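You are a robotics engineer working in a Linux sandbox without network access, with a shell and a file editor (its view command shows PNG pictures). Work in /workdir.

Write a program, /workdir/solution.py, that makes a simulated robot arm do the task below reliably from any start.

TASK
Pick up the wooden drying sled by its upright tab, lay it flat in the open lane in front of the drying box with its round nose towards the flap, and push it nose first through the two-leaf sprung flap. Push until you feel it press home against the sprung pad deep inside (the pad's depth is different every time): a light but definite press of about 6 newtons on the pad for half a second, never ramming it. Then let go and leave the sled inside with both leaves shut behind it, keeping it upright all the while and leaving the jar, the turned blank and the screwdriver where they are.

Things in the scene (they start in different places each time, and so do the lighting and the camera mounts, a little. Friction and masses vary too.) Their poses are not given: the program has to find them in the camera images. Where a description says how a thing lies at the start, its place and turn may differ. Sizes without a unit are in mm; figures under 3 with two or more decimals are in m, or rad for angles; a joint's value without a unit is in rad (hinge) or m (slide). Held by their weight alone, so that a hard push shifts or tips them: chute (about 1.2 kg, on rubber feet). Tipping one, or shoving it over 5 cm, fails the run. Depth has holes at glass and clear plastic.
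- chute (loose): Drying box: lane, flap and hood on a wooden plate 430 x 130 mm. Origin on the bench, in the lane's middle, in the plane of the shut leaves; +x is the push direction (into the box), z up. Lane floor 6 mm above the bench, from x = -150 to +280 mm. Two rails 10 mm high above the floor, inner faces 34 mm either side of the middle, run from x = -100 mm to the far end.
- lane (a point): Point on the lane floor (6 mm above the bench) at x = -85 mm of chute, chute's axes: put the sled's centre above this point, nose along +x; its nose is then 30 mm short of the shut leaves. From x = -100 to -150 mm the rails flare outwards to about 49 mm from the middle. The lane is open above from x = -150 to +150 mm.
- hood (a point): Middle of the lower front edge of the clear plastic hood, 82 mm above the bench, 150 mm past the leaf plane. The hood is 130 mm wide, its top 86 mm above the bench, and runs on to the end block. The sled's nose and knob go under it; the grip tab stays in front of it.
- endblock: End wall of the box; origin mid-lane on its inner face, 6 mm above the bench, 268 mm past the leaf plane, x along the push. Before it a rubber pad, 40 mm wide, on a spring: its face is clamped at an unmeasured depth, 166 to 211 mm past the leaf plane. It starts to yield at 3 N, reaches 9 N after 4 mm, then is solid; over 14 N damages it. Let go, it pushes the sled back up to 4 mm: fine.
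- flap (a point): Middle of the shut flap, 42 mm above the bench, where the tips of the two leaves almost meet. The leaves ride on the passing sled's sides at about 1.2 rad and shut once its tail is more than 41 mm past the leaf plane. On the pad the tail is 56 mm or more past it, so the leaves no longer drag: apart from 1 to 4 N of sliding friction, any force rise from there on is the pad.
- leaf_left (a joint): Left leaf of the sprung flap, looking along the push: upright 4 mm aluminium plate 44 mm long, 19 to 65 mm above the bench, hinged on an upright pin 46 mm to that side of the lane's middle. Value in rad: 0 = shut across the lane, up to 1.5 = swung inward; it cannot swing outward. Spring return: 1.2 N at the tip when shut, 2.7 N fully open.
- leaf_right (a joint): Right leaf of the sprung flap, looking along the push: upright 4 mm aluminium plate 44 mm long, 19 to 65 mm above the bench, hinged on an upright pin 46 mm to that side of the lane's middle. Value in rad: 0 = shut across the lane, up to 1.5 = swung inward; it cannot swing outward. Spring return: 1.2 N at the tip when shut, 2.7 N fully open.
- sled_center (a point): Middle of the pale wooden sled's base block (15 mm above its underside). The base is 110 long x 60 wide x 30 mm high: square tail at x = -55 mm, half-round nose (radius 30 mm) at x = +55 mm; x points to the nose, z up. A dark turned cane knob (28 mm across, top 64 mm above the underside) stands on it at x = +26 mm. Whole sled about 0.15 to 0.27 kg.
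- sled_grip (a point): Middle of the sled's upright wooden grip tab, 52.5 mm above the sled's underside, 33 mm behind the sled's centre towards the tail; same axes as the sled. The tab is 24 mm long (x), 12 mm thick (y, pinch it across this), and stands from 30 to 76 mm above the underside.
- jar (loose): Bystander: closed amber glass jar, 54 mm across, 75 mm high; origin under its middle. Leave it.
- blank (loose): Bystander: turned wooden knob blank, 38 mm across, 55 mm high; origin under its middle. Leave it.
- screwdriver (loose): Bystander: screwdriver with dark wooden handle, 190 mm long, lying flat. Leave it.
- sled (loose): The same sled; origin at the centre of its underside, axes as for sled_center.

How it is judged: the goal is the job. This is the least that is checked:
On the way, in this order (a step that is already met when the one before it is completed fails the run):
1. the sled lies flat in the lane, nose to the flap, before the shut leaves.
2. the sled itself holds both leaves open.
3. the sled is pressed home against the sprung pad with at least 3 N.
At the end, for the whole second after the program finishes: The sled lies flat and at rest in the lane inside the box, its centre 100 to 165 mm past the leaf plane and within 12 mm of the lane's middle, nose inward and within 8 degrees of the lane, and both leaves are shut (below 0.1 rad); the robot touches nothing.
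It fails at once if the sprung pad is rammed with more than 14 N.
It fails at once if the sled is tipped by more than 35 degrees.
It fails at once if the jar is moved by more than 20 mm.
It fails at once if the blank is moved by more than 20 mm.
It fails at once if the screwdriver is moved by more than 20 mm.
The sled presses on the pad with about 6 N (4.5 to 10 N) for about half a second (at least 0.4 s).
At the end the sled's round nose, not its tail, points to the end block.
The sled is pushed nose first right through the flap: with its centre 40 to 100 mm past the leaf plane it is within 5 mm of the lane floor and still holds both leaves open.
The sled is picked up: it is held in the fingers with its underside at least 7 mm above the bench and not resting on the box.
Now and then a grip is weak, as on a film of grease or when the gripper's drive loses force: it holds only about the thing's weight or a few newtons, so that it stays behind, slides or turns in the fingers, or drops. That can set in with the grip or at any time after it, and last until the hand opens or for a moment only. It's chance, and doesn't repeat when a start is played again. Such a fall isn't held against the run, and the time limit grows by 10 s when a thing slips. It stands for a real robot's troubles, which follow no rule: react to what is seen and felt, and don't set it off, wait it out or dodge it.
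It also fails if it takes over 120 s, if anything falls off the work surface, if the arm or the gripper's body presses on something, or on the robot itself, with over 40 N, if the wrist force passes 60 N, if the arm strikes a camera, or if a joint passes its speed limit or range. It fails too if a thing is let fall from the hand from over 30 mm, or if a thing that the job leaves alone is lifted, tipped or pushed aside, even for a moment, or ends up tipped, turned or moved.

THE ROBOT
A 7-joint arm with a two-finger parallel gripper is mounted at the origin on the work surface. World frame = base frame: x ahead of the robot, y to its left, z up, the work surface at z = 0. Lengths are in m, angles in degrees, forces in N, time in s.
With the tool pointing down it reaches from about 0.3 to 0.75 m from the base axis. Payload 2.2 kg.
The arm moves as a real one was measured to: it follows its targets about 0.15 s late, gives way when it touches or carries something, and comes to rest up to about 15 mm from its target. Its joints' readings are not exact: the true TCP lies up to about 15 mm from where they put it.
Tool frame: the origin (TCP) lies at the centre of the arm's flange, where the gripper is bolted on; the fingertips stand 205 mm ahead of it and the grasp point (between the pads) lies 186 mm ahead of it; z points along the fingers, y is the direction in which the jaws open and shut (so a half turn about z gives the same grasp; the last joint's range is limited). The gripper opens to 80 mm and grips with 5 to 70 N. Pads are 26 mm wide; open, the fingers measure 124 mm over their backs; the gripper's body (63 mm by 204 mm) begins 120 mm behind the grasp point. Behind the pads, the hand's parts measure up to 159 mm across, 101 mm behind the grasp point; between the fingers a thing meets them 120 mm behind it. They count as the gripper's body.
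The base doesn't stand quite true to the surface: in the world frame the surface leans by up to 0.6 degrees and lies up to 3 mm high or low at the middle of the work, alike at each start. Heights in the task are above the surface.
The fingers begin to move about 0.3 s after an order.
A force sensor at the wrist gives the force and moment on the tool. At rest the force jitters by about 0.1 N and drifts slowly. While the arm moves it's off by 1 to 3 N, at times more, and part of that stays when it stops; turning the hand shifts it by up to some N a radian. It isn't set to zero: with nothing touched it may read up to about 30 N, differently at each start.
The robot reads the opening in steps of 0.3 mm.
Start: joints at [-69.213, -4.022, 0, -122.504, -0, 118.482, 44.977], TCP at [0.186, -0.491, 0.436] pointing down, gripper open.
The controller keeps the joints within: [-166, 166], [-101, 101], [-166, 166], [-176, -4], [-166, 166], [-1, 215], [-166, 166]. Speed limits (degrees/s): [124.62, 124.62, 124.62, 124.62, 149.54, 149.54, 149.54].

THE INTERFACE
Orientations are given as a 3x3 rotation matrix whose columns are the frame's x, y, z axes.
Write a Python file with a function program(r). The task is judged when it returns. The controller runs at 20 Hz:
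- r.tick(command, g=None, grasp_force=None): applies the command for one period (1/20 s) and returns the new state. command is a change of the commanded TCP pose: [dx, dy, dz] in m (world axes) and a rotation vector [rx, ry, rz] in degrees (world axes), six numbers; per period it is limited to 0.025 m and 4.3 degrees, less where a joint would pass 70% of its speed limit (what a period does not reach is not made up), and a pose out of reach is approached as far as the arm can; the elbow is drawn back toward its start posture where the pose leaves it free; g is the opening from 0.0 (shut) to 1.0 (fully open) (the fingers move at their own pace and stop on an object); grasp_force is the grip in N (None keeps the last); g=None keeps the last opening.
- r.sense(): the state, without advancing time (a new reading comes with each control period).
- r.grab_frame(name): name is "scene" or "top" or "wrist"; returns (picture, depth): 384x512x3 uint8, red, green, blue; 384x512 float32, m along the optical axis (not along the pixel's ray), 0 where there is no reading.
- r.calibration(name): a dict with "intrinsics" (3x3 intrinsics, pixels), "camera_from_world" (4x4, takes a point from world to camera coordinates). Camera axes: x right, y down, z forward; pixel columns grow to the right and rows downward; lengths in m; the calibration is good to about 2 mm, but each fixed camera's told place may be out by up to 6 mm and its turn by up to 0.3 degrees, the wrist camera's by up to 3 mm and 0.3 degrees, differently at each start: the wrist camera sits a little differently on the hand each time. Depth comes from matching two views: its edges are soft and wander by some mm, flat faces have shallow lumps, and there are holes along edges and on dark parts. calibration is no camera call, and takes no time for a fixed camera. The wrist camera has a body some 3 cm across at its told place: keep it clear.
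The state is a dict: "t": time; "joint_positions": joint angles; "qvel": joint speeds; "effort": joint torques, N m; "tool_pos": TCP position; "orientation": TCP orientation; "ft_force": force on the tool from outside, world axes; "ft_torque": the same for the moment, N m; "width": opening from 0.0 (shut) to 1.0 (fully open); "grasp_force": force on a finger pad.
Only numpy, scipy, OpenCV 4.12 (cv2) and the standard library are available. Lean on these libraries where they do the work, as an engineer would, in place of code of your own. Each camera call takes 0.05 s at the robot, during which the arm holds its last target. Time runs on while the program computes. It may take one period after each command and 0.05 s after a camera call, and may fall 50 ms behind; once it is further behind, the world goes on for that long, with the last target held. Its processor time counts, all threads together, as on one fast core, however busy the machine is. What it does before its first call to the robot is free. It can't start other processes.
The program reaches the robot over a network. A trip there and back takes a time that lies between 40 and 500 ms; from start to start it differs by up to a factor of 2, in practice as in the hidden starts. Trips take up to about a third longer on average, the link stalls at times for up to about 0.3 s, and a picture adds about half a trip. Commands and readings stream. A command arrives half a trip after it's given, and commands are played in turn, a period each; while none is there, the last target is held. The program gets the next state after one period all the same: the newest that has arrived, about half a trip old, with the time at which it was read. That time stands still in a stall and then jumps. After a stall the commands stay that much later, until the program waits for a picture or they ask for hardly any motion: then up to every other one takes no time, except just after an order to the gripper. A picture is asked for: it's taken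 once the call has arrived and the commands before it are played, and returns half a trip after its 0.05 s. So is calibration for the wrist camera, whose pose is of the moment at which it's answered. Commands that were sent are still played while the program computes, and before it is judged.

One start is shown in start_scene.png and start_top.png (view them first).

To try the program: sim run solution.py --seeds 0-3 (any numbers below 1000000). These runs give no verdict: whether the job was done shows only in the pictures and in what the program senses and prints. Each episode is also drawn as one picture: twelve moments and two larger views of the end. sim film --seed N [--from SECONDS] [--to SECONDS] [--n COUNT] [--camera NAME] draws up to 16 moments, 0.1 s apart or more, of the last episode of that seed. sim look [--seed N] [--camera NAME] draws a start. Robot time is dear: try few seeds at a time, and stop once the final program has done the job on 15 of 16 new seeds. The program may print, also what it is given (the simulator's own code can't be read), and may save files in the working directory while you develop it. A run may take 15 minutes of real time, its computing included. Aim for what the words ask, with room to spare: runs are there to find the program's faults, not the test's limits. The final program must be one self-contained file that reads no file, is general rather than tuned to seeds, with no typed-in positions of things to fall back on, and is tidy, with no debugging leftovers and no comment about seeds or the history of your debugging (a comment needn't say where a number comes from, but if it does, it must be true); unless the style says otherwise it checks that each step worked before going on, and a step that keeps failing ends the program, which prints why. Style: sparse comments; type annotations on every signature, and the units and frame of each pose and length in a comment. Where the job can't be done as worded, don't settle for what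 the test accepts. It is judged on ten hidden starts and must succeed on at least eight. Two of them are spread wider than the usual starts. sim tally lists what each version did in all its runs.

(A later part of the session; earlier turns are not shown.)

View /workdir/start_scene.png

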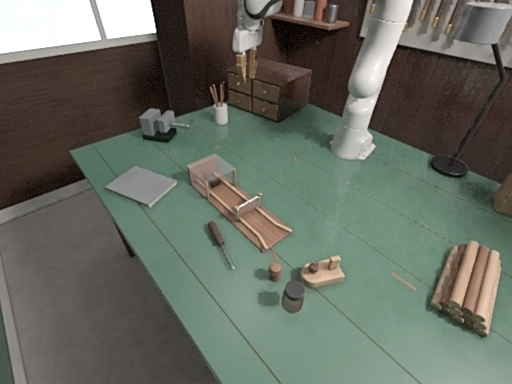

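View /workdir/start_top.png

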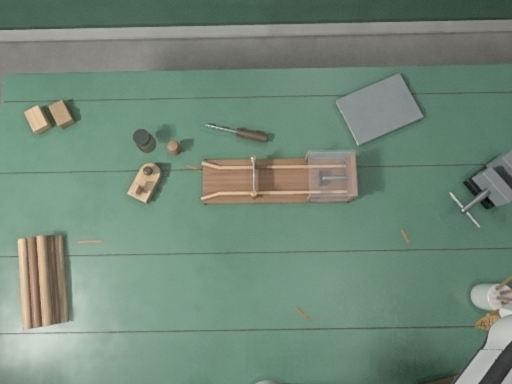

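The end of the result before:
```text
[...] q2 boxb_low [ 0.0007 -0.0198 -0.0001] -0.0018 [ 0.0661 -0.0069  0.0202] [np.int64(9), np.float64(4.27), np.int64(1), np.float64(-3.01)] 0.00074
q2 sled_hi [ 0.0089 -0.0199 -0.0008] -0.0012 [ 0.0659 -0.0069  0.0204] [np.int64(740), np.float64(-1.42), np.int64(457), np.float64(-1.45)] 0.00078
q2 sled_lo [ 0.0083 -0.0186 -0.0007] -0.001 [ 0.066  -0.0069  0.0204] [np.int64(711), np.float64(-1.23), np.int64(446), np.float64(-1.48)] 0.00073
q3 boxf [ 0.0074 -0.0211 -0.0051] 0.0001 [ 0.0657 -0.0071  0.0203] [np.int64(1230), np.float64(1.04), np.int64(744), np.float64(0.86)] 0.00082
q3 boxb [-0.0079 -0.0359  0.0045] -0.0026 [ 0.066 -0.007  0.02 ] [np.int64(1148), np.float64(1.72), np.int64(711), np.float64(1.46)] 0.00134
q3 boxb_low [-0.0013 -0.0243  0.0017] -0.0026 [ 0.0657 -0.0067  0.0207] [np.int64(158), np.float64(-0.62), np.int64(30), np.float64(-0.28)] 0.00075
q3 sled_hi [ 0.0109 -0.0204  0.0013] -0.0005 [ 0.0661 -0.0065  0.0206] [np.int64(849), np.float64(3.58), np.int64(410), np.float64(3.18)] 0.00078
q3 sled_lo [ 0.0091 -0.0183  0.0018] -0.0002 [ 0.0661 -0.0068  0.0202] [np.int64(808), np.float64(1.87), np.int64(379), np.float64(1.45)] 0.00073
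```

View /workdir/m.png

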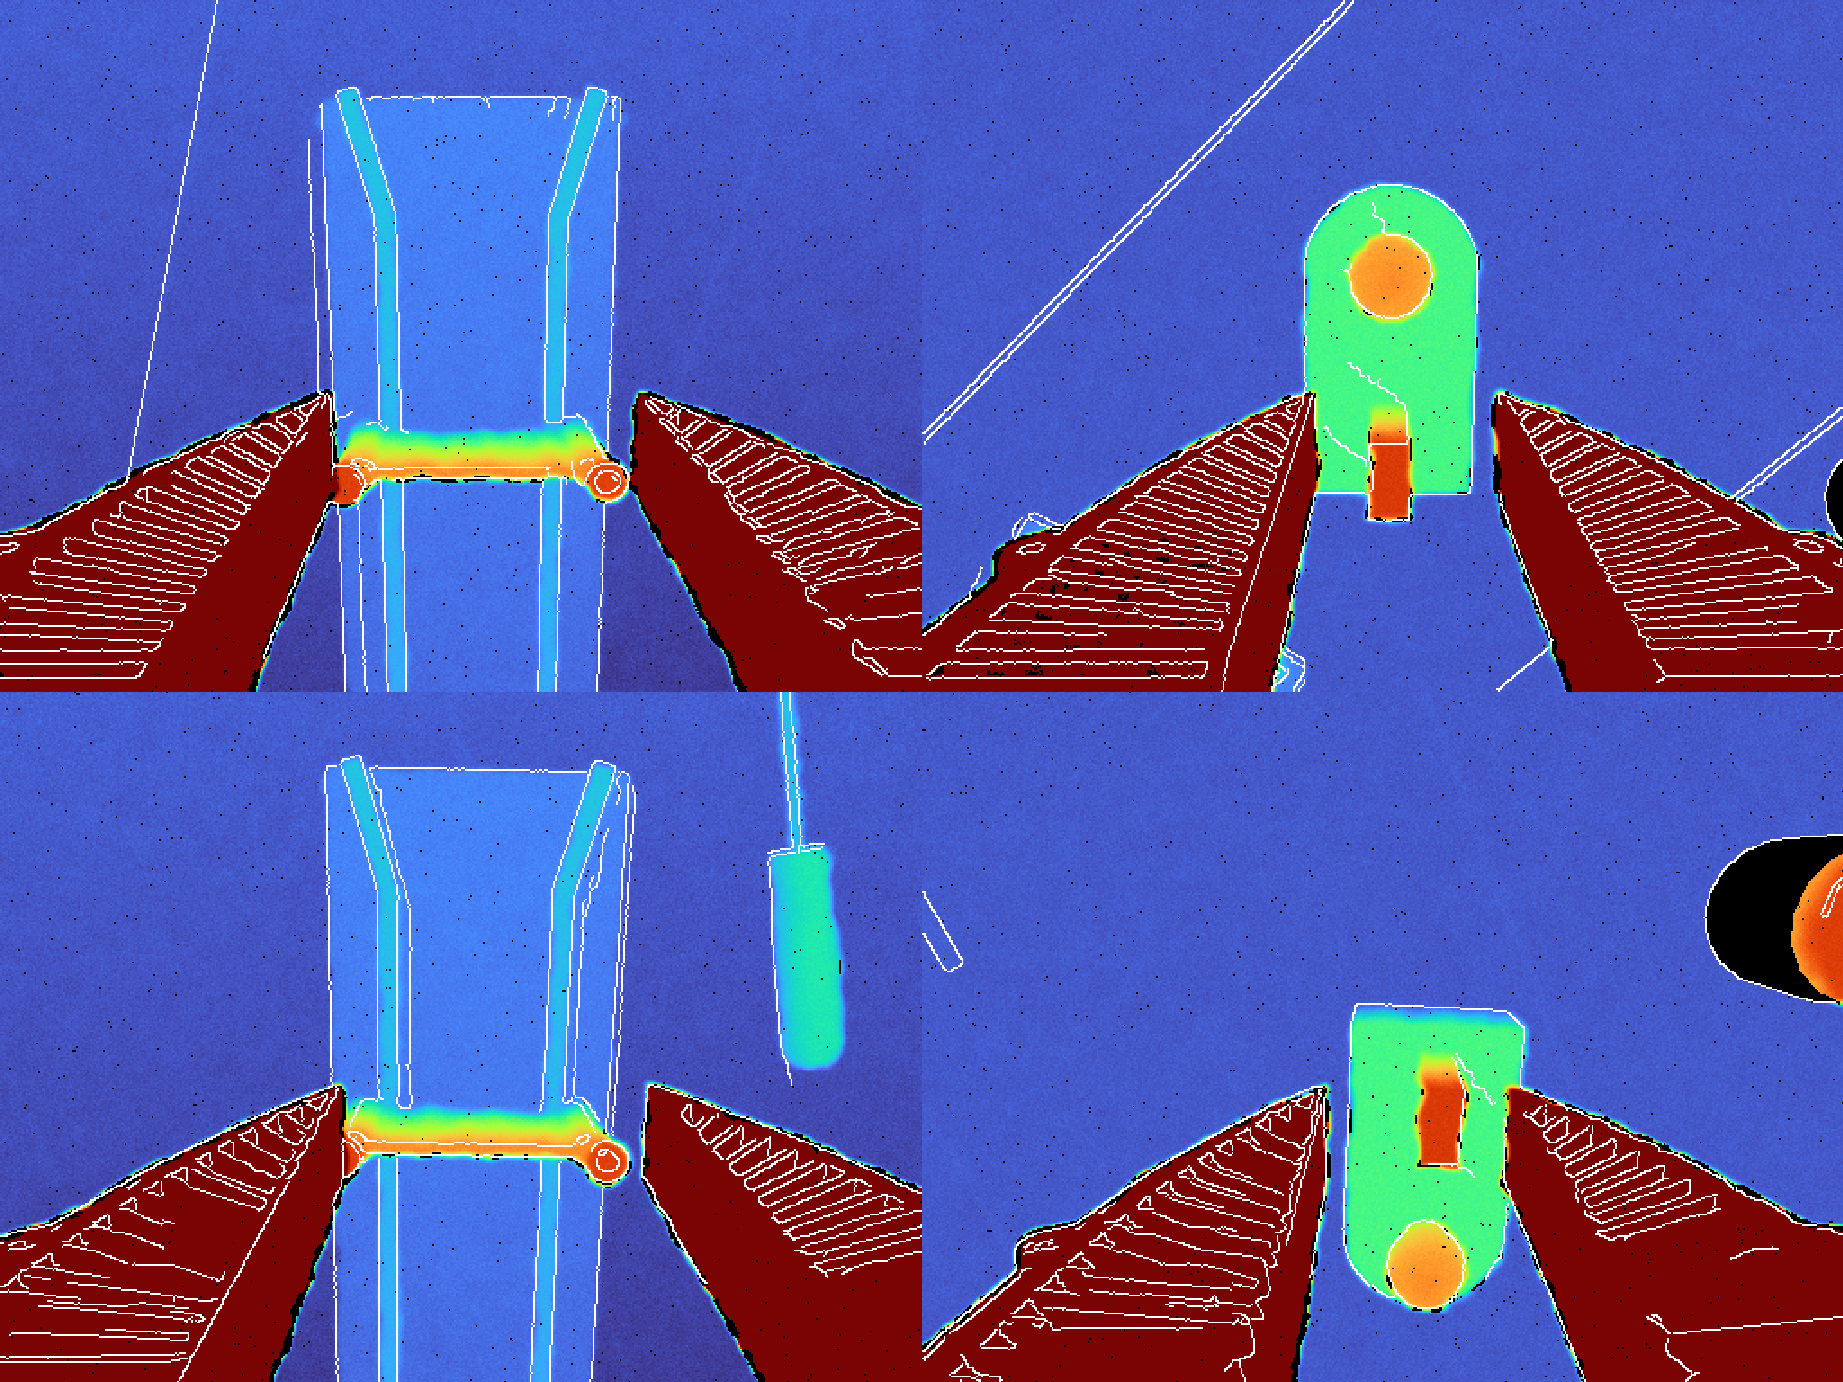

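```bash
cd /workdir; cat > solution.py <<'E'
"""Lay the drying sled in the lane and push it through the flap until it presses home.

Lengths are in m, angles in rad, forces in N and times in s. A pose is a 4x4 matrix, in the
world frame unless a comment says otherwise. Frames:
  hand  the tool's axes, with the origin at the grasp point
  sled  origin at the centre of its underside, x to the nose, z up
  box   origin on the bench, mid-lane in the plane of the shut leaves, x inward, z up
  grid  world x and y, with heights above the bench
"""
from collections import deque
from collections.abc import Callable
from dataclasses import dataclass
from typing import Any

import cv2
import numpy as np
from scipy.ndimage import map_coordinates
from scipy.optimize import least_squares
from scipy.spatial.transform import Rotation

Array = np.ndarray
Template = Callable[[Array, Array], tuple[Array, Array]]

DT = 0.05  # s, control period
DEADLINE = 100.0  # s, no new attempt begins later
ATTEMPTS = 6

GRASP_DEPTH = 0.186  # m, flange to grasp point along the tool's z
FULL_OPENING = 0.080  # m
NARROW_OPENING = 0.030  # m, clears the tab and fits between the open leaves
GRIP_FORCE = 60.0  # N
WRIST_RANGE = np.radians(157)  # rad, usable turn of the last joint either way
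ANGLE_ARM = 0.2  # m, lever by which angles are weighed against lengths

TAB_X = -0.033  # m, sled frame
GRASP_Z = 0.056  # m, sled frame
LOOK_RISE = 0.070  # m, hand above its grasp pose when looking at the sled
CARRY_Z = 0.028  # m, sled's underside above the bench: clears the rails, and a slip is harmless
HIGH_CARRY_Z = 0.100  # m, the same where there is no way round the bystanders

FLOOR_Z = 0.006  # m, box frame
HOOD_Z = 0.085  # m, box frame
# m, x of the sled's centre in the box frame
APPROACH_X, LAY_X, CREEP_X, FIRST_PAD_X, LAST_PAD_X = -0.110, -0.085, 0.092, 0.105, 0.164
PUSH_SPEED, CREEP_SPEED = 0.025, 0.004  # m/s
FLOOR_LOAD = 1.5  # N, of the sled's weight, left on the floor while pushing
PRESS_FORCE = 6.3  # N, above the sliding friction
PRESS_TIME = 0.5  # s

CELL = 0.004  # m, grid pitch
HEIGHT_UNIT = 0.03  # m, a height error that counts as much as a wrong colour


class StepFailed(Exception):
    """A step did not work; the job may be taken up again from a fresh look."""


# Geometry


def pose(x: float = 0.0, y: float = 0.0, z: float = 0.0, yaw: float = 0.0) -> Array:
    """A shift in m and a turn about z in rad, in the frame that it is applied to."""
    c, s = np.cos(yaw), np.sin(yaw)
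    return np.array([[c, -s, 0, x], [s, c, 0, y], [0, 0, 1, z], [0, 0, 0, 1.0]])


def nudged(base: Array, twist: Array) -> Array:
    """The pose shifted by twist[:3] (m) and turned by twist[3:] (rad), in its parent's axes."""
    out = base.copy()
    out[:3, 3] += twist[:3]
    out[:3, :3] = Rotation.from_rotvec(twist[3:]).as_matrix() @ base[:3, :3]
    return out


def difference(to: Array, start: Array) -> Array:
    """The twist (m, rad) that nudges one pose to another."""
    turn = Rotation.from_matrix(to[:3, :3] @ start[:3, :3].T).as_rotvec()
    return np.r_[to[:3, 3] - start[:3, 3], turn]


def apply(frame: Array, points: Array) -> Array:
    return points @ frame[:3, :3].T + frame[:3, 3]


def relative(frame: Array, other: Array) -> Array:
    """The other pose, in the given frame."""
    return np.linalg.inv(frame) @ other


def yaw_of(frame: Array) -> float:
    return float(np.arctan2(frame[1, 0], frame[0, 0]))


def tilt_of(frame: Array) -> float:
    return float(np.arccos(np.clip(frame[2, 2], -1, 1)))


def wrap(angle: float) -> float:
    return (angle + np.pi) % (2 * np.pi) - np.pi


def on_bench(bench: Array, x: float, y: float, yaw: float) -> Array:
    """The pose at world x, y (m) that lies on the plane z = bench @ (x, y, 1)."""
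    return nudged(pose(x, y, bench @ [x, y, 1], yaw), np.array([0, 0, 0, bench[1], -bench[0], 0]))


def grasp_on_sled(side: int) -> Array:
    """Hand pose in the sled frame; side +1 puts the camera over the nose, -1 behind the tail."""
    return pose(TAB_X, 0, GRASP_Z) @ np.diag([side, -side, -1.0, 1.0])


def wrist_angle(hand: Array) -> float:
    """Roughly the last joint's angle (rad) with the hand pointing down at this pose."""
    return wrap(np.pi / 4 + np.arctan2(hand[1, 3], hand[0, 3]) - yaw_of(hand))


def hand_turn(start: Array, end: Array) -> float:
    """Turn about the vertical (rad) between two hand poses that keeps the last joint in range."""
    swing = np.arctan2(end[1, 3], end[0, 3]) - np.arctan2(start[1, 3], start[0, 3])
    rough = swing + wrist_angle(start) - wrist_angle(end)
    return rough + wrap(yaw_of(end) - yaw_of(start) - rough)


def usable_sides(*sleds: Array) -> list[int]:
    """The grasps with which the last joint reaches all of these sled poses."""
    return [side for side in (-1, 1)
            if all(abs(wrist_angle(sled @ grasp_on_sled(side))) < WRIST_RANGE for sled in sleds)]


# Shapes


def base_outline(x: Array, y: Array) -> Array:
    """Signed distance (m) from the outline of the sled's base, sled frame."""
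    return np.maximum(np.hypot(np.maximum(x - 0.025, 0), y) - 0.030, -0.055 - x)


def sled_surface(points: Array) -> Array:
    """Signed distance (m) from the sled's top and sides, sled frame."""
    x, y, z = points.T
    base = np.maximum(base_outline(x, y), z - 0.030)
    knob = np.maximum(np.hypot(x - 0.026, y) - 0.014, z - 0.064)
    tab = np.maximum(np.maximum(np.abs(x - TAB_X) - 0.012, np.abs(y) - 0.006), z - 0.076)
    return np.minimum(base, np.minimum(knob, tab))


def sled_rim() -> tuple[Array, Array]:
    """Points (m) round the sled's underside and their outward normals, sled frame."""
    rim = [(x, 0.030 * s, 0, s) for s in (-1, 1) for x in np.arange(-0.052, 0.025, 0.002)]
    rim += [(-0.055, y, -1, 0) for y in np.arange(-0.026, 0.027, 0.002)]
    rim += [(0.025 + 0.030 * np.cos(a), 0.030 * np.sin(a), np.cos(a), np.sin(a))
            for a in np.linspace(-1.5, 1.5, 41)]
    table = np.array(rim)
    return np.pad(table[:, :2], ((0, 0), (0, 1))), np.pad(table[:, 2:], ((0, 0), (0, 1)))


def plate_rim() -> tuple[Array, Array]:
    """Points (m) round the open part of the box's plate and their outward normals, box frame."""
    rim = [(x, 0.065 * s, FLOOR_Z, 0, s, 0)
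           for s in (-1, 1) for x in np.arange(-0.135, 0.130, 0.003)]
    rim += [(-0.150, y, FLOOR_Z, -1, 0, 0) for y in np.arange(-0.040, 0.041, 0.002)]
    table = np.array(rim)
    return table[:, :3], table[:, 3:]


def sled_template(x: Array, y: Array) -> tuple[Array, Array]:
    """The sled's height layer and the cells that count, at x, y (m) in the sled frame."""
    outline = base_outline(x, y)
    height = 0.030 * (outline < 0)
    height[np.hypot(x - 0.026, y) < 0.014] = 0.062
    height[(np.abs(x - TAB_X) < 0.012) & (np.abs(y) < 0.006)] = 0.070
    return height[..., None] / HEIGHT_UNIT, outline < 0.010


def box_template(x: Array, y: Array) -> tuple[Array, Array]:
    """The box's height, wood and hole layers and the cells that count, at x, y (m), box frame."""
    outline = np.maximum(np.abs(x - 0.065) - 0.215, np.abs(y) - 0.065)
    hood = (outline < 0) & (x > 0.150)
    height = np.where(hood, HOOD_Z, 0.008 * (outline < 0))
    height[(np.abs(x) < 0.005) & (np.abs(y) < 0.050)] = 0.050
    return np.dstack([height / HEIGHT_UNIT, (outline < 0) & ~hood, hood]), outline < 0.012


# Vision


class View:
    """One colour and depth picture, with its points (m) in the world frame."""

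    def __init__(self, frame: tuple[Array, Array], intrinsics: Array, camera: Array) -> None:
        colour, depth = frame
        self.intrinsics, self.camera = intrinsics, camera
        rows, columns = np.indices(depth.shape)
        pixels = np.dstack([columns, rows, np.ones_like(rows)])
        self.rays = pixels @ (camera[:3, :3] @ np.linalg.inv(intrinsics)).T
        self.points = camera[:3, 3] + self.rays * depth[..., None]
        self.measured = depth > 0
        self.clear = np.ones(depth.shape, bool)
        self.redness = colour[..., 0].astype(np.float32) - colour[..., 1]

    def hide_fingers(self, hand: Array, opening: float) -> None:
        """Leave out the fingers, which stand `opening` (m) apart at this hand pose."""
        x, y, z = np.moveaxis(apply(np.linalg.inv(hand), self.points), -1, 0)
        beside_gap = (z < 0.017) & (np.abs(x) < 0.020) & (np.abs(y) > opening / 2 - 0.004)
        fingers = self.measured & (beside_gap | (z < -0.035))
        self.clear = cv2.dilate(fingers.astype(np.uint8), np.ones((11, 11), np.uint8)) == 0

    def cloud(self, stride: int = 2) -> Array:
        return self.points[::stride, ::stride][(self.measured & self.clear)[::stride, ::stride]]

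    def project(self, points: Array) -> Array:
        pixels = apply(np.linalg.inv(self.camera), points) @ self.intrinsics.T
        return pixels[..., :2] / pixels[..., 2:]

    def bench(self) -> Array:
        """The plane z = result @ (x, y, 1) (m, world frame) through the green surface."""
        green = self.measured & self.clear & (self.redness < -8)
        points = self.points[green & (np.abs(self.points[..., 2]) < 0.035)][::11]
        if len(points) < 300:
            raise StepFailed("the bench is not in view")
        design = np.c_[points[:, :2], np.ones(len(points))]
        keep = np.ones(len(points), bool)
        for tolerance in (0.012, 0.006, 0.003, 0.003):
            plane = np.linalg.lstsq(design[keep], points[keep, 2], rcond=None)[0]
            keep = np.abs(design @ plane - points[:, 2]) < tolerance
        return plane

    def wood_edges(self, points: Array, normals: Array, reach: int) -> tuple[Array, Array, Array]:
        """Where wood turns to green within `reach` pixels of outline points (m, world frame).

        Returns which points have such an edge, and for those its pixel and its pixel normal.
        """
        pixels = self.project(points)
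        outward = self.project(points + 0.001 * normals) - pixels
        outward /= np.linalg.norm(outward, axis=1, keepdims=True)
        steps = np.arange(-reach, reach + 0.1, 0.5)
        lines = np.moveaxis(pixels[:, None] + steps[:, None] * outward[:, None], -1, 0)[::-1]
        profile = map_coordinates(self.redness, lines, order=1)
        visible = map_coordinates(self.clear.astype(np.uint8), lines, order=0).all(axis=1)
        inside, outside = profile[:, :3].mean(axis=1), profile[:, -3:].mean(axis=1)
        found = visible & (inside > 8) & (outside < 0) & (inside - outside > 20)
        drop = np.maximum(-np.diff(profile[found], axis=1), 0) ** 3
        offset = drop @ (steps[1:] - 0.25) / drop.sum(axis=1)
        return found, pixels[found] + offset[:, None] * outward[found], outward[found]


class Grid:
    """A view flattened to layers of height, wood colour and depth holes (glass, clear plastic)."""

    def __init__(self, view: View, centre: Array, radius: float) -> None:
        """Covers `radius` (m) either way from `centre` (m, world x and y)."""
        self.bench = view.bench()
        self.corner = centre - radius
        size = int(2 * radius / CELL) + 1
        missing = (~view.measured).astype(np.uint8)
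        hole = cv2.morphologyEx(missing, cv2.MORPH_OPEN, np.ones((5, 5), np.uint8)) > 0
        points, eye, rays = view.points.copy(), view.camera[:3, 3], view.rays[hole]
        points[hole] = eye + rays * (HOOD_Z - eye[2]) / rays[:, 2:]
        height = points[..., 2] - points[..., :2] @ self.bench[:2] - self.bench[2]
        cells = np.round((points[..., :2] - self.corner) / CELL).astype(int)
        used = (view.measured | hole) & view.clear & ((cells >= 0) & (cells < size)).all(axis=-1)
        index = cells[used] @ [size, 1]

        def total(values: Array) -> Array:
            return np.bincount(index, values[used], size * size).reshape(size, size)

        count = total(used)
        nearby = cv2.blur(count, (3, 3))
        self.seen = (nearby > 0.05).astype(np.float32)
        layers = (np.clip(height, 0, 0.1) / HEIGHT_UNIT, (view.redness > 4) & ~hole, hole)
        self.layers = np.dstack([
            np.where(count > 0, sums / np.maximum(count, 1),
                     cv2.blur(sums, (3, 3)) / np.maximum(nearby, 0.05))
            for sums in map(total, layers)]).astype(np.float32)

    def match(self, template: Template, size: float, yaws: Array) -> tuple[float, Array]:
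        """Least mismatch (0 is perfect) and its x, y (m) and yaw (rad) in the grid frame."""
        half = int(size / CELL)
        x, y = np.mgrid[-half:half + 1, -half:half + 1] * CELL
        unseen_cost = 0.6

        def correlate(image: Array, kernel: Array) -> Array:
            return cv2.filter2D(image, -1, kernel.astype(np.float32),
                                borderType=cv2.BORDER_CONSTANT)

        results = []
        for yaw in yaws:
            c, s = np.cos(yaw), np.sin(yaw)
            model, counted = template(c * x + s * y, c * y - s * x)
            layers = self.layers[..., :model.shape[2]]
            energy = (model ** 2).sum(axis=2)
            cost = correlate((layers ** 2).sum(axis=2), counted)
            cost += (1 - unseen_cost) * correlate(self.seen, energy)
            for k in range(model.shape[2]):
                cost -= 2 * correlate(layers[..., k], model[..., k])
            cell = np.unravel_index(cost.argmin(), cost.shape)
            results.append((float(cost[cell] / energy.sum() + unseen_cost),
                            np.r_[self.corner + CELL * np.array(cell), yaw]))
        return min(results, key=lambda result: result[0])

    def find(self, name: str, template: Template, size: float, yaws: Array) -> Array:
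        """Rough pose of a thing that reaches at most `size` (m) from its origin."""
        _, (_, _, yaw) = self.match(template, size, yaws)
        mismatch, place = self.match(template, size, yaw + np.radians([-6, -4, -2, 0, 2, 4, 6]))
        if mismatch > 0.55:
            raise StepFailed(f"the {name} is not in view")
        return on_bench(self.bench, *place)


def fit_box(view: View, box: Array) -> Array:
    """Refine a box pose on the outline of its plate."""
    rim, normals = plate_rim()
    for reach in (12, 6, 4):
        found, pixels, outward = view.wood_edges(apply(box, rim), normals @ box[:3, :3].T, reach)
        if (found @ np.c_[normals[:, 0] < 0, normals[:, 1] < 0, normals[:, 1] > 0].astype(int)
                ).min() < 8:
            raise StepFailed("the edges of the box are not in view")

        def misses(step: Array) -> Array:
            moved = box @ pose(step[0], step[1], 0, step[2])
            return ((view.project(apply(moved, rim[found])) - pixels) * outward).sum(axis=1)

        step = least_squares(misses, np.zeros(3), loss="soft_l1", f_scale=0.5, x_scale=0.01).x
        box = box @ pose(step[0], step[1], 0, step[2])
    return box


@dataclass
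class SledFit:
    frame: Array  # the sled's pose
    support: Array  # m, sled frame: the depth points that lie on it


def fit_sled(view: View, guess: Array, freedom: Array) -> SledFit:
    """Refine a sled pose on depth, and on its outline wherever that shows against the bench.

    `freedom` is how far the guess may be out: a twist (m, rad) in the sled frame.
    """
    cloud = apply(np.linalg.inv(guess), view.cloud())
    cloud = cloud[(np.abs(cloud) < [0.09, 0.06, 0.11]).all(axis=1)]
    eye = relative(guess, view.camera)[:3, 3]
    rim, normals = sled_rim()
    rim[((eye - rim) * normals).sum(axis=1) < 0, 2] = 0.030  # far sides show their upper edge
    scaled = np.zeros(6)
    for gate, reach in ((0.012, 0), (0.006, 0), (0.003, 7), (0.003, 4)):
        frame = nudged(np.eye(4), scaled * freedom)
        local = apply(np.linalg.inv(frame), cloud)
        near = cloud[(np.abs(sled_surface(local)) < gate) & (local[:, 2] > 0.016)]
        if len(near) < 30:
            raise StepFailed("the sled is not where it should be")
        near = near[::len(near) // 1200 + 1]
        found, pixels, outward = np.zeros(len(rim), bool), np.zeros((0, 2)), np.zeros((0, 2))
        if reach:
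            sled = guess @ frame
            found, pixels, outward = view.wood_edges(
                apply(sled, rim), normals @ sled[:3, :3].T, reach)

        def misses(trial: Array) -> Array:
            moved = nudged(np.eye(4), trial * freedom)
            depth = sled_surface(apply(np.linalg.inv(moved), near)) / (gate / 2)
            edges = (view.project(apply(guess @ moved, rim[found])) - pixels) * outward
            return np.r_[depth, edges.sum(axis=1) / 0.7, trial]

        scaled = least_squares(misses, scaled, loss="soft_l1", max_nfev=8, ftol=1e-3).x
    frame = nudged(np.eye(4), scaled * freedom)
    local = apply(np.linalg.inv(frame), cloud)
    return SledFit(guess @ frame,
                   local[(np.abs(sled_surface(local)) < 0.002) & (local[:, 2] > 0.016)])


# Route


def plan_route(grid: Grid, obstacles: Array, start: Array, end: Array,
               turn: float) -> tuple[Array, float]:
    """Where (m, world x and y) to turn the sled by `turn` (rad) on its way between two poses.

    Also returns the route's least clearance (m) from the obstacle cells.
    """
    room = cv2.distanceTransform((~obstacles).astype(np.uint8), cv2.DIST_L2, 5) * CELL
    outline = sled_rim()[0][::6, :2] @ [1, 1j]
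    first, last = complex(*start[:2, 3]), complex(*end[:2, 3])
    offsets = np.arange(-0.24, 0.241, 0.02)
    stops = (first + offsets[:, None] + 1j * offsets).ravel()
    stops = stops[(np.abs(stops) > 0.40) & (np.abs(stops) < max(0.68, abs(first) + 0.001))]
    share, stop = np.linspace(0, 1, 24), stops[:, None]
    centres = np.hstack([first + (stop - first) * share, stop + 0 * share,
                         stop + (last - stop) * share])
    yaws = yaw_of(start) + turn * np.r_[0 * share, share, 1 + 0 * share]
    swept = centres[..., None] + np.exp(1j * yaws)[:, None] * outline - complex(*grid.corner)
    gaps = map_coordinates(room, [swept.real / CELL, swept.imag / CELL], order=0).min(axis=2)
    length = np.abs(stops - first) + np.abs(last - stops)
    crowding = np.maximum(0.04 - gaps, 0).mean(axis=1)
    best = np.argmin(length + 30 * crowding - 20 * np.minimum(gaps.min(axis=1), 0.02))
    return np.array([stops[best].real, stops[best].imag]), float(gaps[best].min())


# Arm


class Arm:
    """Steers the hand to a goal pose, and trims out the sag and friction of the joints."""

    def __init__(self, robot: Any) -> None:
        self.robot = robot
        calibration = robot.calibration("wrist")
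        self.state = robot.sense()
        self.intrinsics = calibration["intrinsics"]
        # the wrist camera's pose in the hand frame
        self.mount = relative(self.hand, np.linalg.inv(calibration["camera_from_world"]))
        self.goal = self.hand
        self.sent = self.hand @ pose(z=-GRASP_DEPTH)  # the commanded flange pose
        self.trim = np.zeros(6)  # m and rad, world axes
        self.trail = deque([self.goal], maxlen=15)  # goals that the readings may still lag behind
        self.forces = deque([self.state["ft_force"]], maxlen=8)
        self.opening = FULL_OPENING  # m, ordered
        self.holding = False

    @property
    def hand(self) -> Array:
        flange = np.eye(4)
        flange[:3, :3], flange[:3, 3] = self.state["orientation"], self.state["tool_pos"]
        return flange @ pose(z=GRASP_DEPTH)

    @property
    def gap(self) -> float:
        """Measured opening, m."""
        return self.state["width"] * FULL_OPENING

    def force(self, samples: int = 3) -> Array:
        """Mean of the latest wrist forces (N, world axes), sensor offset included."""
        return np.mean(list(self.forces)[-samples:], axis=0)

    def tick(self, trim: bool = True) -> None:
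        self.trail.append(self.goal)
        if trim:
            self.update_trim()
        flange = nudged(self.goal, self.trim) @ pose(z=-GRASP_DEPTH)
        step = difference(flange, self.sent)
        self.sent = flange
        self.state = self.robot.tick([*step[:3], *np.degrees(step[3:])],
                                     self.opening / FULL_OPENING, GRIP_FORCE)
        self.forces.append(self.state["ft_force"])
        if self.holding and self.gap < 0.008:
            raise StepFailed("the tab slipped out of the fingers")
        if self.holding and self.state["grasp_force"] < 0.2 * GRIP_FORCE:
            raise StepFailed("the grip lost its force")

    def update_trim(self) -> None:
        """Integrate the error from the nearest recent goal, so that lag does not count."""
        scale = np.repeat([1, ANGLE_ARM], 3)
        if np.linalg.norm(difference(self.trail[-1], self.trail[0]) * scale) > 0.045:
            return
        hand, goals = self.hand, np.array(self.trail)
        turns = Rotation.from_matrix(goals[:, :3, :3] @ hand[:3, :3].T).as_rotvec()
        errors = np.c_[goals[:, :3, 3] - hand[:3, 3], turns] * scale
        error = errors[np.linalg.norm(errors, axis=1).argmin()]
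        rate = 0.6 * error + np.clip(1.4 * error, -0.0012, 0.0012)
        self.trim = np.clip(self.trim * scale + rate * DT, -0.02, 0.02) / scale

    def wait(self, seconds: float, trim: bool = True) -> None:
        for _ in range(round(seconds / DT)):
            self.tick(trim)

    def move(self, end: Array, speed: float = 0.3, force_limit: float = 20.0) -> None:
        """Go straight to a hand pose, at up to `speed` (m/s)."""
        start, rest = self.goal, self.force()
        turn = hand_turn(start, end)
        remainder = difference(nudged(end, np.array([0, 0, 0, 0, 0, -turn])), start)
        duration = max(np.linalg.norm(remainder[:3]) / speed, abs(turn) / 1.3,
                       np.linalg.norm(remainder[3:]) / 0.4)
        steps = int(duration / DT) + 1
        ramp = np.hanning(min(steps, 12) + 2)
        shares = np.cumsum(np.convolve(np.ones(steps), ramp))
        for share in shares / shares[-1]:
            self.goal = nudged(nudged(start, share * remainder),
                               np.array([0, 0, 0, 0, 0, share * turn]))
            self.tick()
            if np.linalg.norm(self.force() - rest) > force_limit:
                self.halt()
                raise StepFailed("the hand met something on its way")

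    def halt(self) -> None:
        """Make the measured pose the goal."""
        self.goal = self.hand

    def settle(self, tolerance: float, patience: float = 3.0) -> None:
        """Wait for the hand to stay within `tolerance` (m) of its goal."""
        calm = 0
        for _ in range(round(patience / DT)):
            self.tick()
            error = difference(self.goal, self.hand)
            miss = max(np.linalg.norm(error[:3]), 0.5 * ANGLE_ARM * np.linalg.norm(error[3:]))
            calm = calm + 1 if miss < tolerance else 0
            if calm >= 4:
                return
        if miss > tolerance + 0.005:
            raise StepFailed(f"the hand stays {1000 * miss:.0f} mm from its goal")

    def open(self, opening: float) -> None:
        """Open the fingers to `opening` (m)."""
        self.holding, self.opening = False, opening
        for _ in range(50):
            self.tick(trim=False)
            if abs(self.gap - opening) < 0.003:
                return
        raise StepFailed("the fingers do not open")

    def pinch(self) -> None:
        self.opening = 0.0
        gaps = []
        for _ in range(50):
            self.tick(trim=False)
            gaps.append(self.gap)
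            if len(gaps) > 5 and self.gap < 0.020 and np.ptp(gaps[-5:]) < 0.0005:
                break
        if not 0.008 < self.gap < 0.016:
            raise StepFailed(f"the fingers shut to {1000 * self.gap:.0f} mm, not on the tab")
        self.holding = True

    def look(self) -> View:
        self.wait(0.25, trim=False)
        frame = self.robot.grab_frame("wrist")
        self.state = self.robot.sense()
        view = View(frame, self.intrinsics, self.hand @ self.mount)
        view.hide_fingers(self.hand, self.gap)
        return view


# The job


class Job:
    FREE = np.array([0.02, 0.02, 0.01, 0.2, 0.2, 0.3])  # m and rad, sled frame
    PINCHED = np.array([0.01, 0.005, 0.01, 0.001, 0.1, 0.001])  # the pads fix roll and yaw

    def __init__(self, robot: Any) -> None:
        self.robot = robot
        self.arm = Arm(robot)
        self.side = -1
        self.held = np.eye(4)  # the sled's pose in the hand frame
        self.grip_fit = SledFit(np.eye(4), np.zeros((0, 3)))  # as first seen, in the hand frame
        self.aloft = False
        self.survey()

    def survey(self) -> None:
        """Find the sled, the box and whatever is in the way with the overhead camera."""
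        calibration = self.robot.calibration("top")
        view = View(self.robot.grab_frame("top"), calibration["intrinsics"],
                    np.linalg.inv(calibration["camera_from_world"]))
        self.grid = Grid(view, np.array([0.5, 0.0]), 0.6)
        yaws = np.radians(np.arange(0, 360, 12))
        self.box = self.grid.find("box", box_template, 0.30, yaws)
        self.sled = self.grid.find("sled", sled_template, 0.075, yaws)
        self.bench = self.grid.bench
        cells = np.moveaxis(np.indices(self.grid.seen.shape), 0, -1) * CELL + self.grid.corner
        cells = np.pad(cells, ((0, 0), (0, 0), (0, 1)))
        x, y, _ = np.moveaxis(apply(np.linalg.inv(self.sled), cells), -1, 0)
        own = base_outline(x, y) < 0.012
        x, y, _ = np.moveaxis(apply(np.linalg.inv(self.box), cells), -1, 0)
        mouth = (x > -0.165) & (x < -0.012) & (np.abs(y) < 0.075)
        tall = self.grid.layers[..., 0] * HEIGHT_UNIT > 0.012
        self.obstacles = tall & ~own & ~mouth

    def in_lane(self, x: float, z: float = FLOOR_Z) -> Array:
        """The pose of a sled at x, z (m) in the box frame."""
        return self.box @ pose(x, 0, z)

    def lies_in_lane(self) -> bool:
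        sled = relative(self.box, self.sled)
        return bool(sled[0, 3] > APPROACH_X and abs(sled[1, 3]) < 0.010
                    and abs(sled[2, 3] - FLOOR_Z) < 0.004
                    and abs(yaw_of(sled)) < np.radians(8) and tilt_of(sled) < np.radians(5))

    def carried(self) -> Array:
        """The held sled's pose, by the joints' readings."""
        return self.arm.hand @ self.held

    def hand_for(self, sled: Array) -> Array:
        return sled @ np.linalg.inv(self.held)

    def choose_side(self) -> None:
        if self.lies_in_lane():
            sides = usable_sides(self.sled)
        else:
            sides = usable_sides(self.sled, self.in_lane(APPROACH_X)) or usable_sides(self.sled)
        self.side = sides[0]

    def measure_box(self) -> None:
        """Look at the box with the hand turned as it will be for the push."""
        self.choose_side()
        side = self.side if self.side in usable_sides(self.in_lane(APPROACH_X)) else -self.side
        self.arm.move(self.in_lane(-0.035 - 0.025 * side, 0.120) @ grasp_on_sled(side))
        self.arm.wait(0.3)
        view = self.arm.look()
        grid = Grid(view, self.box[:2, 3], 0.25)
        self.box = fit_box(view, grid.find("box", box_template, 0.30, np.array([yaw_of(self.box)])))
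        self.bench = grid.bench

    def measure_sled(self) -> None:
        """Look at the sled from above, again if it was not where it was expected."""
        for _ in range(3):
            self.choose_side()
            expected = self.sled
            level = on_bench(self.bench, *expected[:2, 3], yaw_of(expected))
            self.arm.opening = FULL_OPENING
            self.arm.move(level @ pose(z=LOOK_RISE + FLOOR_Z) @ grasp_on_sled(self.side))
            self.arm.open(FULL_OPENING)
            view = self.arm.look()
            grid = Grid(view, expected[:2, 3], 0.16)
            grid.seen *= grid.layers[..., 2] < 0.2  # the hood may cover the nose
            grid.layers *= grid.seen[..., None]
            past_flap = self.lies_in_lane() and relative(self.box, expected)[0, 3] > -0.05
            yaws = np.array([yaw_of(self.box)]) if past_flap else np.radians(np.arange(0, 360, 12))
            rough = grid.find("sled", sled_template, 0.075, yaws)
            self.sled = fit_sled(view, rough, self.FREE).frame
            self.bench = grid.bench
            level = on_bench(self.bench, *self.sled[:2, 3], yaw_of(self.sled))
            tilt = tilt_of(relative(level, self.sled))
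            if tilt > np.radians(30):
                raise StepFailed("the sled does not stand upright")
            if tilt < np.radians(2.5):
                self.sled[:3, :3] = level[:3, :3]
            surprise = relative(expected, self.sled)
            if np.linalg.norm(surprise[:2, 3]) < 0.035 and abs(yaw_of(surprise)) < 0.35:
                return
        raise StepFailed("the views of the sled do not agree")

    def grasp(self) -> None:
        arm = self.arm
        grasp = self.sled @ grasp_on_sled(self.side)
        arm.opening = NARROW_OPENING
        arm.move(grasp @ pose(z=-0.050), speed=0.05)
        arm.open(NARROW_OPENING)
        arm.settle(0.003)
        arm.move(grasp, speed=0.04, force_limit=6.0)
        arm.settle(0.0015)
        before = relative(arm.hand, self.sled)
        arm.pinch()
        # The pads square the tab up; its pitch stays as it was.
        square = np.linalg.inv(grasp_on_sled(self.side))
        slant = difference(relative(square, before), np.eye(4)) * [1, 0, 1, 0, 1, 0]
        self.held = square @ nudged(np.eye(4), slant)
        self.grip_fit = self.see_held()
        self.held[1, 3] = self.grip_fit.frame[1, 3]

    def see_held(self) -> SledFit:
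        """The sled as the wrist camera sees it, in the hand frame."""
        view = self.arm.look()
        fit = fit_sled(view, self.carried(), self.PINCHED)
        return SledFit(relative(self.arm.hand, fit.frame), fit.support)

    def check_grip(self) -> None:
        now, first = self.see_held(), self.grip_fit
        shift = apply(now.frame, first.support) - apply(first.frame, first.support)
        slip = np.linalg.norm(shift, axis=1).mean()
        if slip > 0.004 or len(now.support) < 0.4 * len(first.support):
            raise StepFailed("the sled has shifted in the fingers")

    def carry(self, end: Array) -> None:
        """Lift the sled and bring it over the bench pose `end`, round the bystanders."""
        arm, start = self.arm, self.sled
        turn = hand_turn(arm.goal, self.hand_for(end))
        stop, clearance = plan_route(self.grid, self.obstacles, start, end, turn)
        rise = pose(z=CARRY_Z if clearance > 0.006 else HIGH_CARRY_Z)
        self.aloft = True
        arm.move(self.hand_for(on_bench(self.bench, *start[:2, 3], yaw_of(start)) @ rise), 0.05)
        self.check_grip()
        for yaw in (yaw_of(start), yaw_of(end)):
            arm.move(self.hand_for(on_bench(self.bench, *stop, yaw) @ rise), 0.15)
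        self.check_grip()
        arm.move(self.hand_for(end @ rise), 0.15, force_limit=10.0)

    def lower(self, surface: Array, load: float) -> None:
        """Lower the sled towards the pose `surface` until something bears `load` (N) of it."""
        arm = self.arm
        arm.wait(0.3)
        hanging = arm.force(6)[2]
        while arm.force()[2] - hanging < load:
            height = relative(surface, arm.goal @ self.held)[2, 3]
            if height < -0.012:
                raise StepFailed("no support was felt under the sled")
            speed = np.clip(1.5 * (height - 0.003), 0.005, 0.03 if height > 0.03 else 0.012)
            arm.goal = pose(z=-speed * DT) @ arm.goal
            arm.tick()
        arm.goal = pose(z=arm.hand[2, 3] - arm.goal[2, 3]) @ arm.goal
        self.aloft = False

    def lay_in_lane(self) -> Array:
        """Returns the wrist force (N, world axes) of the freely hanging sled."""
        arm = self.arm
        self.carry(self.in_lane(APPROACH_X, 0.0))
        arm.move(self.hand_for(self.in_lane(LAY_X, CARRY_Z - 0.003)), 0.04, force_limit=8.0)
        self.check_grip()
        arm.settle(0.0012)
        hanging = arm.force(6)
        self.lower(self.in_lane(LAY_X), 1.2)
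        self.sled = self.carried()
        if abs(relative(self.box, self.sled)[2, 3] - FLOOR_Z) > 0.005:
            raise StepFailed("the sled did not come to rest on the lane floor")
        self.check_grip()
        return hanging

    def turn_on_bench(self) -> None:
        """Set the sled down a quarter turn on, where no one grasp reaches from it to the lane."""
        turn = np.copysign(np.pi / 2, wrist_angle(self.arm.goal))
        stop, _ = plan_route(self.grid, self.obstacles, self.sled,
                             self.in_lane(APPROACH_X) @ pose(-0.15), 2 * np.pi)
        self.carry(on_bench(self.bench, *stop, yaw_of(self.sled) + turn))

    def depth(self) -> float:
        """x (m) of the held sled's centre in the box frame."""
        return relative(self.box, self.carried())[0, 3]

    def slide(self, speed: float, rest: Array) -> float:
        """One period along the lane at `speed` (m/s), giving way to the rails and the floor.

        Returns the force (N) against the push, above the wrist force `rest`.
        """
        arm = self.arm
        along, across, up = (arm.force() - rest) @ self.box[:3, :3]
        sled = relative(self.box, arm.goal @ self.held)
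        sideways = np.clip(0.0012 * (across - np.clip(across, -0.7, 0.7)), -0.004, 0.004)
        upward = np.clip(0.0008 * (up - FLOOR_LOAD), -0.001, 0.004)
        y = np.clip(sled[1, 3] + sideways * DT, -0.008, 0.008)
        z = np.clip(sled[2, 3] + upward * DT, FLOOR_Z - 0.006, FLOOR_Z + 0.006)
        arm.goal = self.hand_for(self.box @ pose(sled[0, 3] + speed * DT, y, z))
        arm.tick()
        return -along

    def slide_to(self, x: float, rest: Array) -> None:
        """Slide the sled's centre to x (m, box frame)."""
        speed = 0.0
        while abs(left := x - relative(self.box, self.arm.goal @ self.held)[0, 3]) > 0.0005:
            speed = min(speed + 0.003, PUSH_SPEED, 0.004 + 4 * abs(left))
            if abs(self.slide(np.copysign(speed, left), rest)) > 13.0:
                self.arm.halt()
                raise StepFailed("the sled jammed in the lane")

    def push_through_flap(self, rest: Array) -> None:
        start = self.depth()
        if start > CREEP_X + 0.005:
            self.slide_to(start - 0.016, rest)  # a run-up, to feel the friction before the pad
            return
        for x in np.linspace(start, CREEP_X, int((CREEP_X - start) / 0.040) + 2)[1:]:
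            self.slide_to(x, rest)
            self.check_grip()

    def creep_to_pad(self, rest: Array) -> float:
        """Creep on until the force rises; returns the sliding friction (N) just before that."""
        start, history = self.depth(), []
        while (x := self.depth()) < LAST_PAD_X:
            force = self.slide(CREEP_SPEED, rest)
            history.append((x, force))
            behind = [f for at, f in history if x - 0.008 < at < x - 0.002]
            if behind and x > max(FIRST_PAD_X, start + 0.006) and force > np.median(behind) + 1.8:
                return float(np.median(behind))
            if force > 10.0 or len(history) * DT > 30.0:
                self.arm.halt()
                raise StepFailed("the sled jammed short of the pad")
        raise StepFailed("the pad was not felt")

    def press_home(self, rest: Array) -> None:
        arm, inward = self.arm, self.box[:3, 0]
        friction = self.creep_to_pad(rest)
        contact, began = self.depth(), arm.state["t"]
        pressed = []  # times and pad forces of the present press
        while not pressed or pressed[-1][0] - pressed[0][0] < PRESS_TIME:
            now, force = arm.state["t"], (rest - arm.force()) @ inward - friction
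            if self.depth() > min(contact + 0.008, LAST_PAD_X + 0.002) or now > began + 8.0:
                raise StepFailed("the force on the pad did not build up")
            pressed = pressed + [(now, force)] if 5.2 < force < 9.0 else []
            lagging = now < began + 0.4 and force < PRESS_FORCE
            speed = 0.0 if lagging else np.clip(0.0007 * (PRESS_FORCE - force), -0.004, 0.002)
            arm.goal = pose(*(speed * DT * inward)) @ arm.goal
            arm.tick(trim=False)
        self.sled = self.carried()
        mean = np.mean([force for _, force in pressed])
        print(f"pressed with {mean:.1f} N above {friction:.1f} N of friction, "
              f"sled {1000 * self.depth():.0f} mm past the leaves")
        arm.opening, arm.holding = NARROW_OPENING, False
        arm.move(pose(*(-0.004 * inward)) @ arm.goal, 0.02)

    def let_go(self) -> None:
        """Put the sled down if it is in the air, open the fingers and rise clear."""
        arm = self.arm
        if arm.holding:
            arm.holding = False
            self.sled = self.carried()
        if self.aloft and arm.gap > 0.008:
            arm.wait(0.5)
            self.sled = self.carried()
            try:
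                self.lower(on_bench(self.bench, *self.sled[:2, 3], 0.0), 3.0)
            except StepFailed as failure:
                print(failure)
        self.aloft = False
        if arm.opening < NARROW_OPENING or arm.gap < NARROW_OPENING - 0.003:
            arm.open(NARROW_OPENING)
        height = arm.goal[2, 3] - self.bench @ [*arm.goal[:2, 3], 1]
        arm.move(pose(z=max(GRASP_Z + LOOK_RISE - height, 0)) @ arm.goal, 0.10)

    def check_result(self) -> None:
        pressed_at = relative(self.box, self.sled)[0, 3]
        self.measure_sled()
        x = relative(self.box, self.sled)[0, 3]
        if not (self.lies_in_lane() and 0.100 < x < 0.165 and abs(x - pressed_at) < 0.012):
            raise StepFailed("the sled is not where it was pressed")
        self.arm.move(self.in_lane(0.033, 0.090) @ grasp_on_sled(self.side))
        points = apply(np.linalg.inv(self.box), self.arm.look().cloud(1))
        points = points[(np.abs(points[:, 0]) < 0.04) & (np.abs(points[:, 2] - 0.060) < 0.008)]
        for sign in (-1, 1):
            tip = points[np.abs(sign * points[:, 1] - 0.012) < 0.008, 0]
            if len(tip) < 10 or abs(np.median(tip)) > 0.006:
                raise StepFailed("a leaf is not shut")

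    def attempt(self) -> bool:
        """Carry the job on from wherever the sled lies; True once it is done."""
        self.measure_sled()
        self.choose_side()
        in_lane = self.lies_in_lane()
        self.grasp()
        if in_lane:
            rest = self.arm.force(6) - [0, 0, FLOOR_LOAD]
        elif self.side in usable_sides(self.in_lane(APPROACH_X)):
            rest = self.lay_in_lane()
        else:
            self.turn_on_bench()
            self.let_go()
            return False
        self.push_through_flap(rest)
        self.press_home(rest)
        self.let_go()
        self.check_result()
        return True

    def run(self) -> None:
        self.measure_box()
        for _ in range(ATTEMPTS):
            try:
                if self.attempt():
                    print("done: the sled is home and both leaves are shut")
                    return
            except StepFailed as failure:
                print(f"at {self.arm.state['t']:.1f} s: {failure}")
                self.let_go()
            if self.arm.state["t"] > DEADLINE:
                raise StepFailed("no time is left for another attempt")
        raise StepFailed(f"{ATTEMPTS} attempts did not do the job")


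def program(r: Any) -> None:
    try:
        Job(r).run()
    except StepFailed as failure:
        print(f"giving up: {failure}")
E
cat > off.py <<'E'
from solution import *
import pickle,time
np.set_printoptions(precision=1,suppress=True)
for f in ('q2','q3'):
    L,F,sl,bx=pickle.load(open(f'data/{f}.pkl','rb'))
    def V(n):
        rgb,dep,cal,s=F[n];v=View((rgb,dep),cal['intrinsics'],np.linalg.inv(cal['camera_from_world']))
        if n!='top':
            M=np.eye(4);M[:3,:3]=s['orientation'];M[:3,3]=s['tool_pos'];v.hide_fingers(M@pose(z=.186),s['width']*.08)
        return v
    t=time.process_time();g=Grid(V('top'),np.array([.5,0]),.6);yaws=np.radians(np.arange(0,360,12))
    box=g.find('b',box_template,.3,yaws);sled=g.find('s',sled_template,.075,yaws);print('top',time.process_time()-t,g.match(box_template,.3,[yaw_of(box)]),g.match(sled_template,.075,[yaw_of(sled)])[0],g.match(sled_template,.075,[yaw_of(sled)+np.pi])[0])
    for n in ('boxf','boxb','boxb_low'):
        t=time.process_time();v=V(n);g=Grid(v,box[:2,3],.25)
        try:b0=g.find('b',box_template,.3,[yaw_of(box)]);b=fit_box(v,b0)
        except StepFailed as e:print(e,g.match(box_template,.3,[yaw_of(box)]));continue
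        P=apply(np.linalg.inv(b),v.cloud(1));lf=P[(abs(P[:,0])<.02)&(abs(P[:,1])<.03)&(P[:,2]>.06)]
        ra=P[(P[:,0]>-.095)&(P[:,0]<-.02)&(P[:,2]>.013)&(abs(P[:,1])<.05)&(P[:,2]<.02)]
        print(n,round(g.match(box_template,.3,[yaw_of(b0)])[0],2),b[:3,3]*1e3,np.degrees(yaw_of(b)).round(2),(b0-b)[:3,3]*1e3,g.bench*1e3,'leaf',np.median(lf,0)*1e3,'rails',[np.mean(ra[ra[:,1]*s>0],0)[1:]*1e3 for s in(1,-1)],round(time.process_time()-t,2))
    for n in ('sled_hi','sled_lo'):
        t=time.process_time();v=V(n);g=Grid(v,sled[:2,3],.16);s0=g.find('s',sled_template,.075,yaws);s=fit_sled(v,s0,Job.FREE);d=difference(relative(s0,s.frame),np.eye(4))
        print(n,round(g.match(sled_template,.075,[yaw_of(s0)])[0],2),s.frame[:3,3]*1e3,np.degrees(yaw_of(s.frame)).round(2),d[:3]*1e3,np.degrees(d[3:]),len(s.support),round(time.process_time()-t,2))
E
OMP_NUM_THREADS=1 OPENBLAS_NUM_THREADS=1 python3 off.py
```

```text
top 1.43040955 (0.09634780214924399, array([ 0.6, -0.1, -1.3])) 0.09468277370071987 0.1372286149248652
boxf 0.53 [567.5 -89.2   0.5] -75.16 [-1.5 -0.8  0. ] [  0.7 -14.4  -1.2] leaf [-0.1 -2.  64.3] rails [array([37.4, 15.8]), array([-37.9,  15.8])] 0.14
boxb 0.5 [564.5 -94.3  -0. ] -75.19 [ 1.5 -3.7  0.1] [ -2.8 -21.7  -0.5] leaf [-0.2  0.3 63.9] rails [array([38.3, 15.7]), array([-37.7,  15.9])] 0.16
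the b is not in view (0.5728480407486873, array([ 0.6, -0.1, -1.3]))
sled_hi 0.09 [515.6 192.5  -0.1] 135.63 [ 0.6 -0.1  0. ] [-0.   0.1 -0.4] 2312 0.12
sled_lo 0.12 [514.4 194.6  -0. ] 135.88 [ 2.9 -0.8 -0. ] [ 0.   0.2 -0.1] 3395 0.12
top 1.4264389190000002 (0.08551957695239665, array([ 0.6, -0. , -1.9])) 0.11192078591351506 0.1504604256932548
boxf 0.52 [620.8 -44.7  -0. ] -107.43 [ 1.2 -1.3  0. ] [  8.  -19.2  -5.9] leaf [ 0.5  1.  64.3] rails [array([37.5, 15.7]), array([-38.2,  15.9])] 0.14
boxb 0.5 [620.3 -50.4  -0.5] -107.33 [-2.3 -7.6  0.2] [ -5.  -22.1   1.5] leaf [-0.   1.7 64. ] rails [array([37.9, 15.8]), array([-37.7,  15.9])] 0.14
the b is not in view (0.5711297584314252, array([ 0.6, -0. , -1.9]))
sled_hi 0.09 [604.  313.7   1.4] -116.44 [-1.5 -0.7  0.1] [ 0.1  0.3 -0.4] 2052 0.13
sled_lo 0.13 [602.3 316.    1.5] -116.2 [-4.6  0.3  0.1] [ 0.1  0.2 -0.2] 2945 0.13
```

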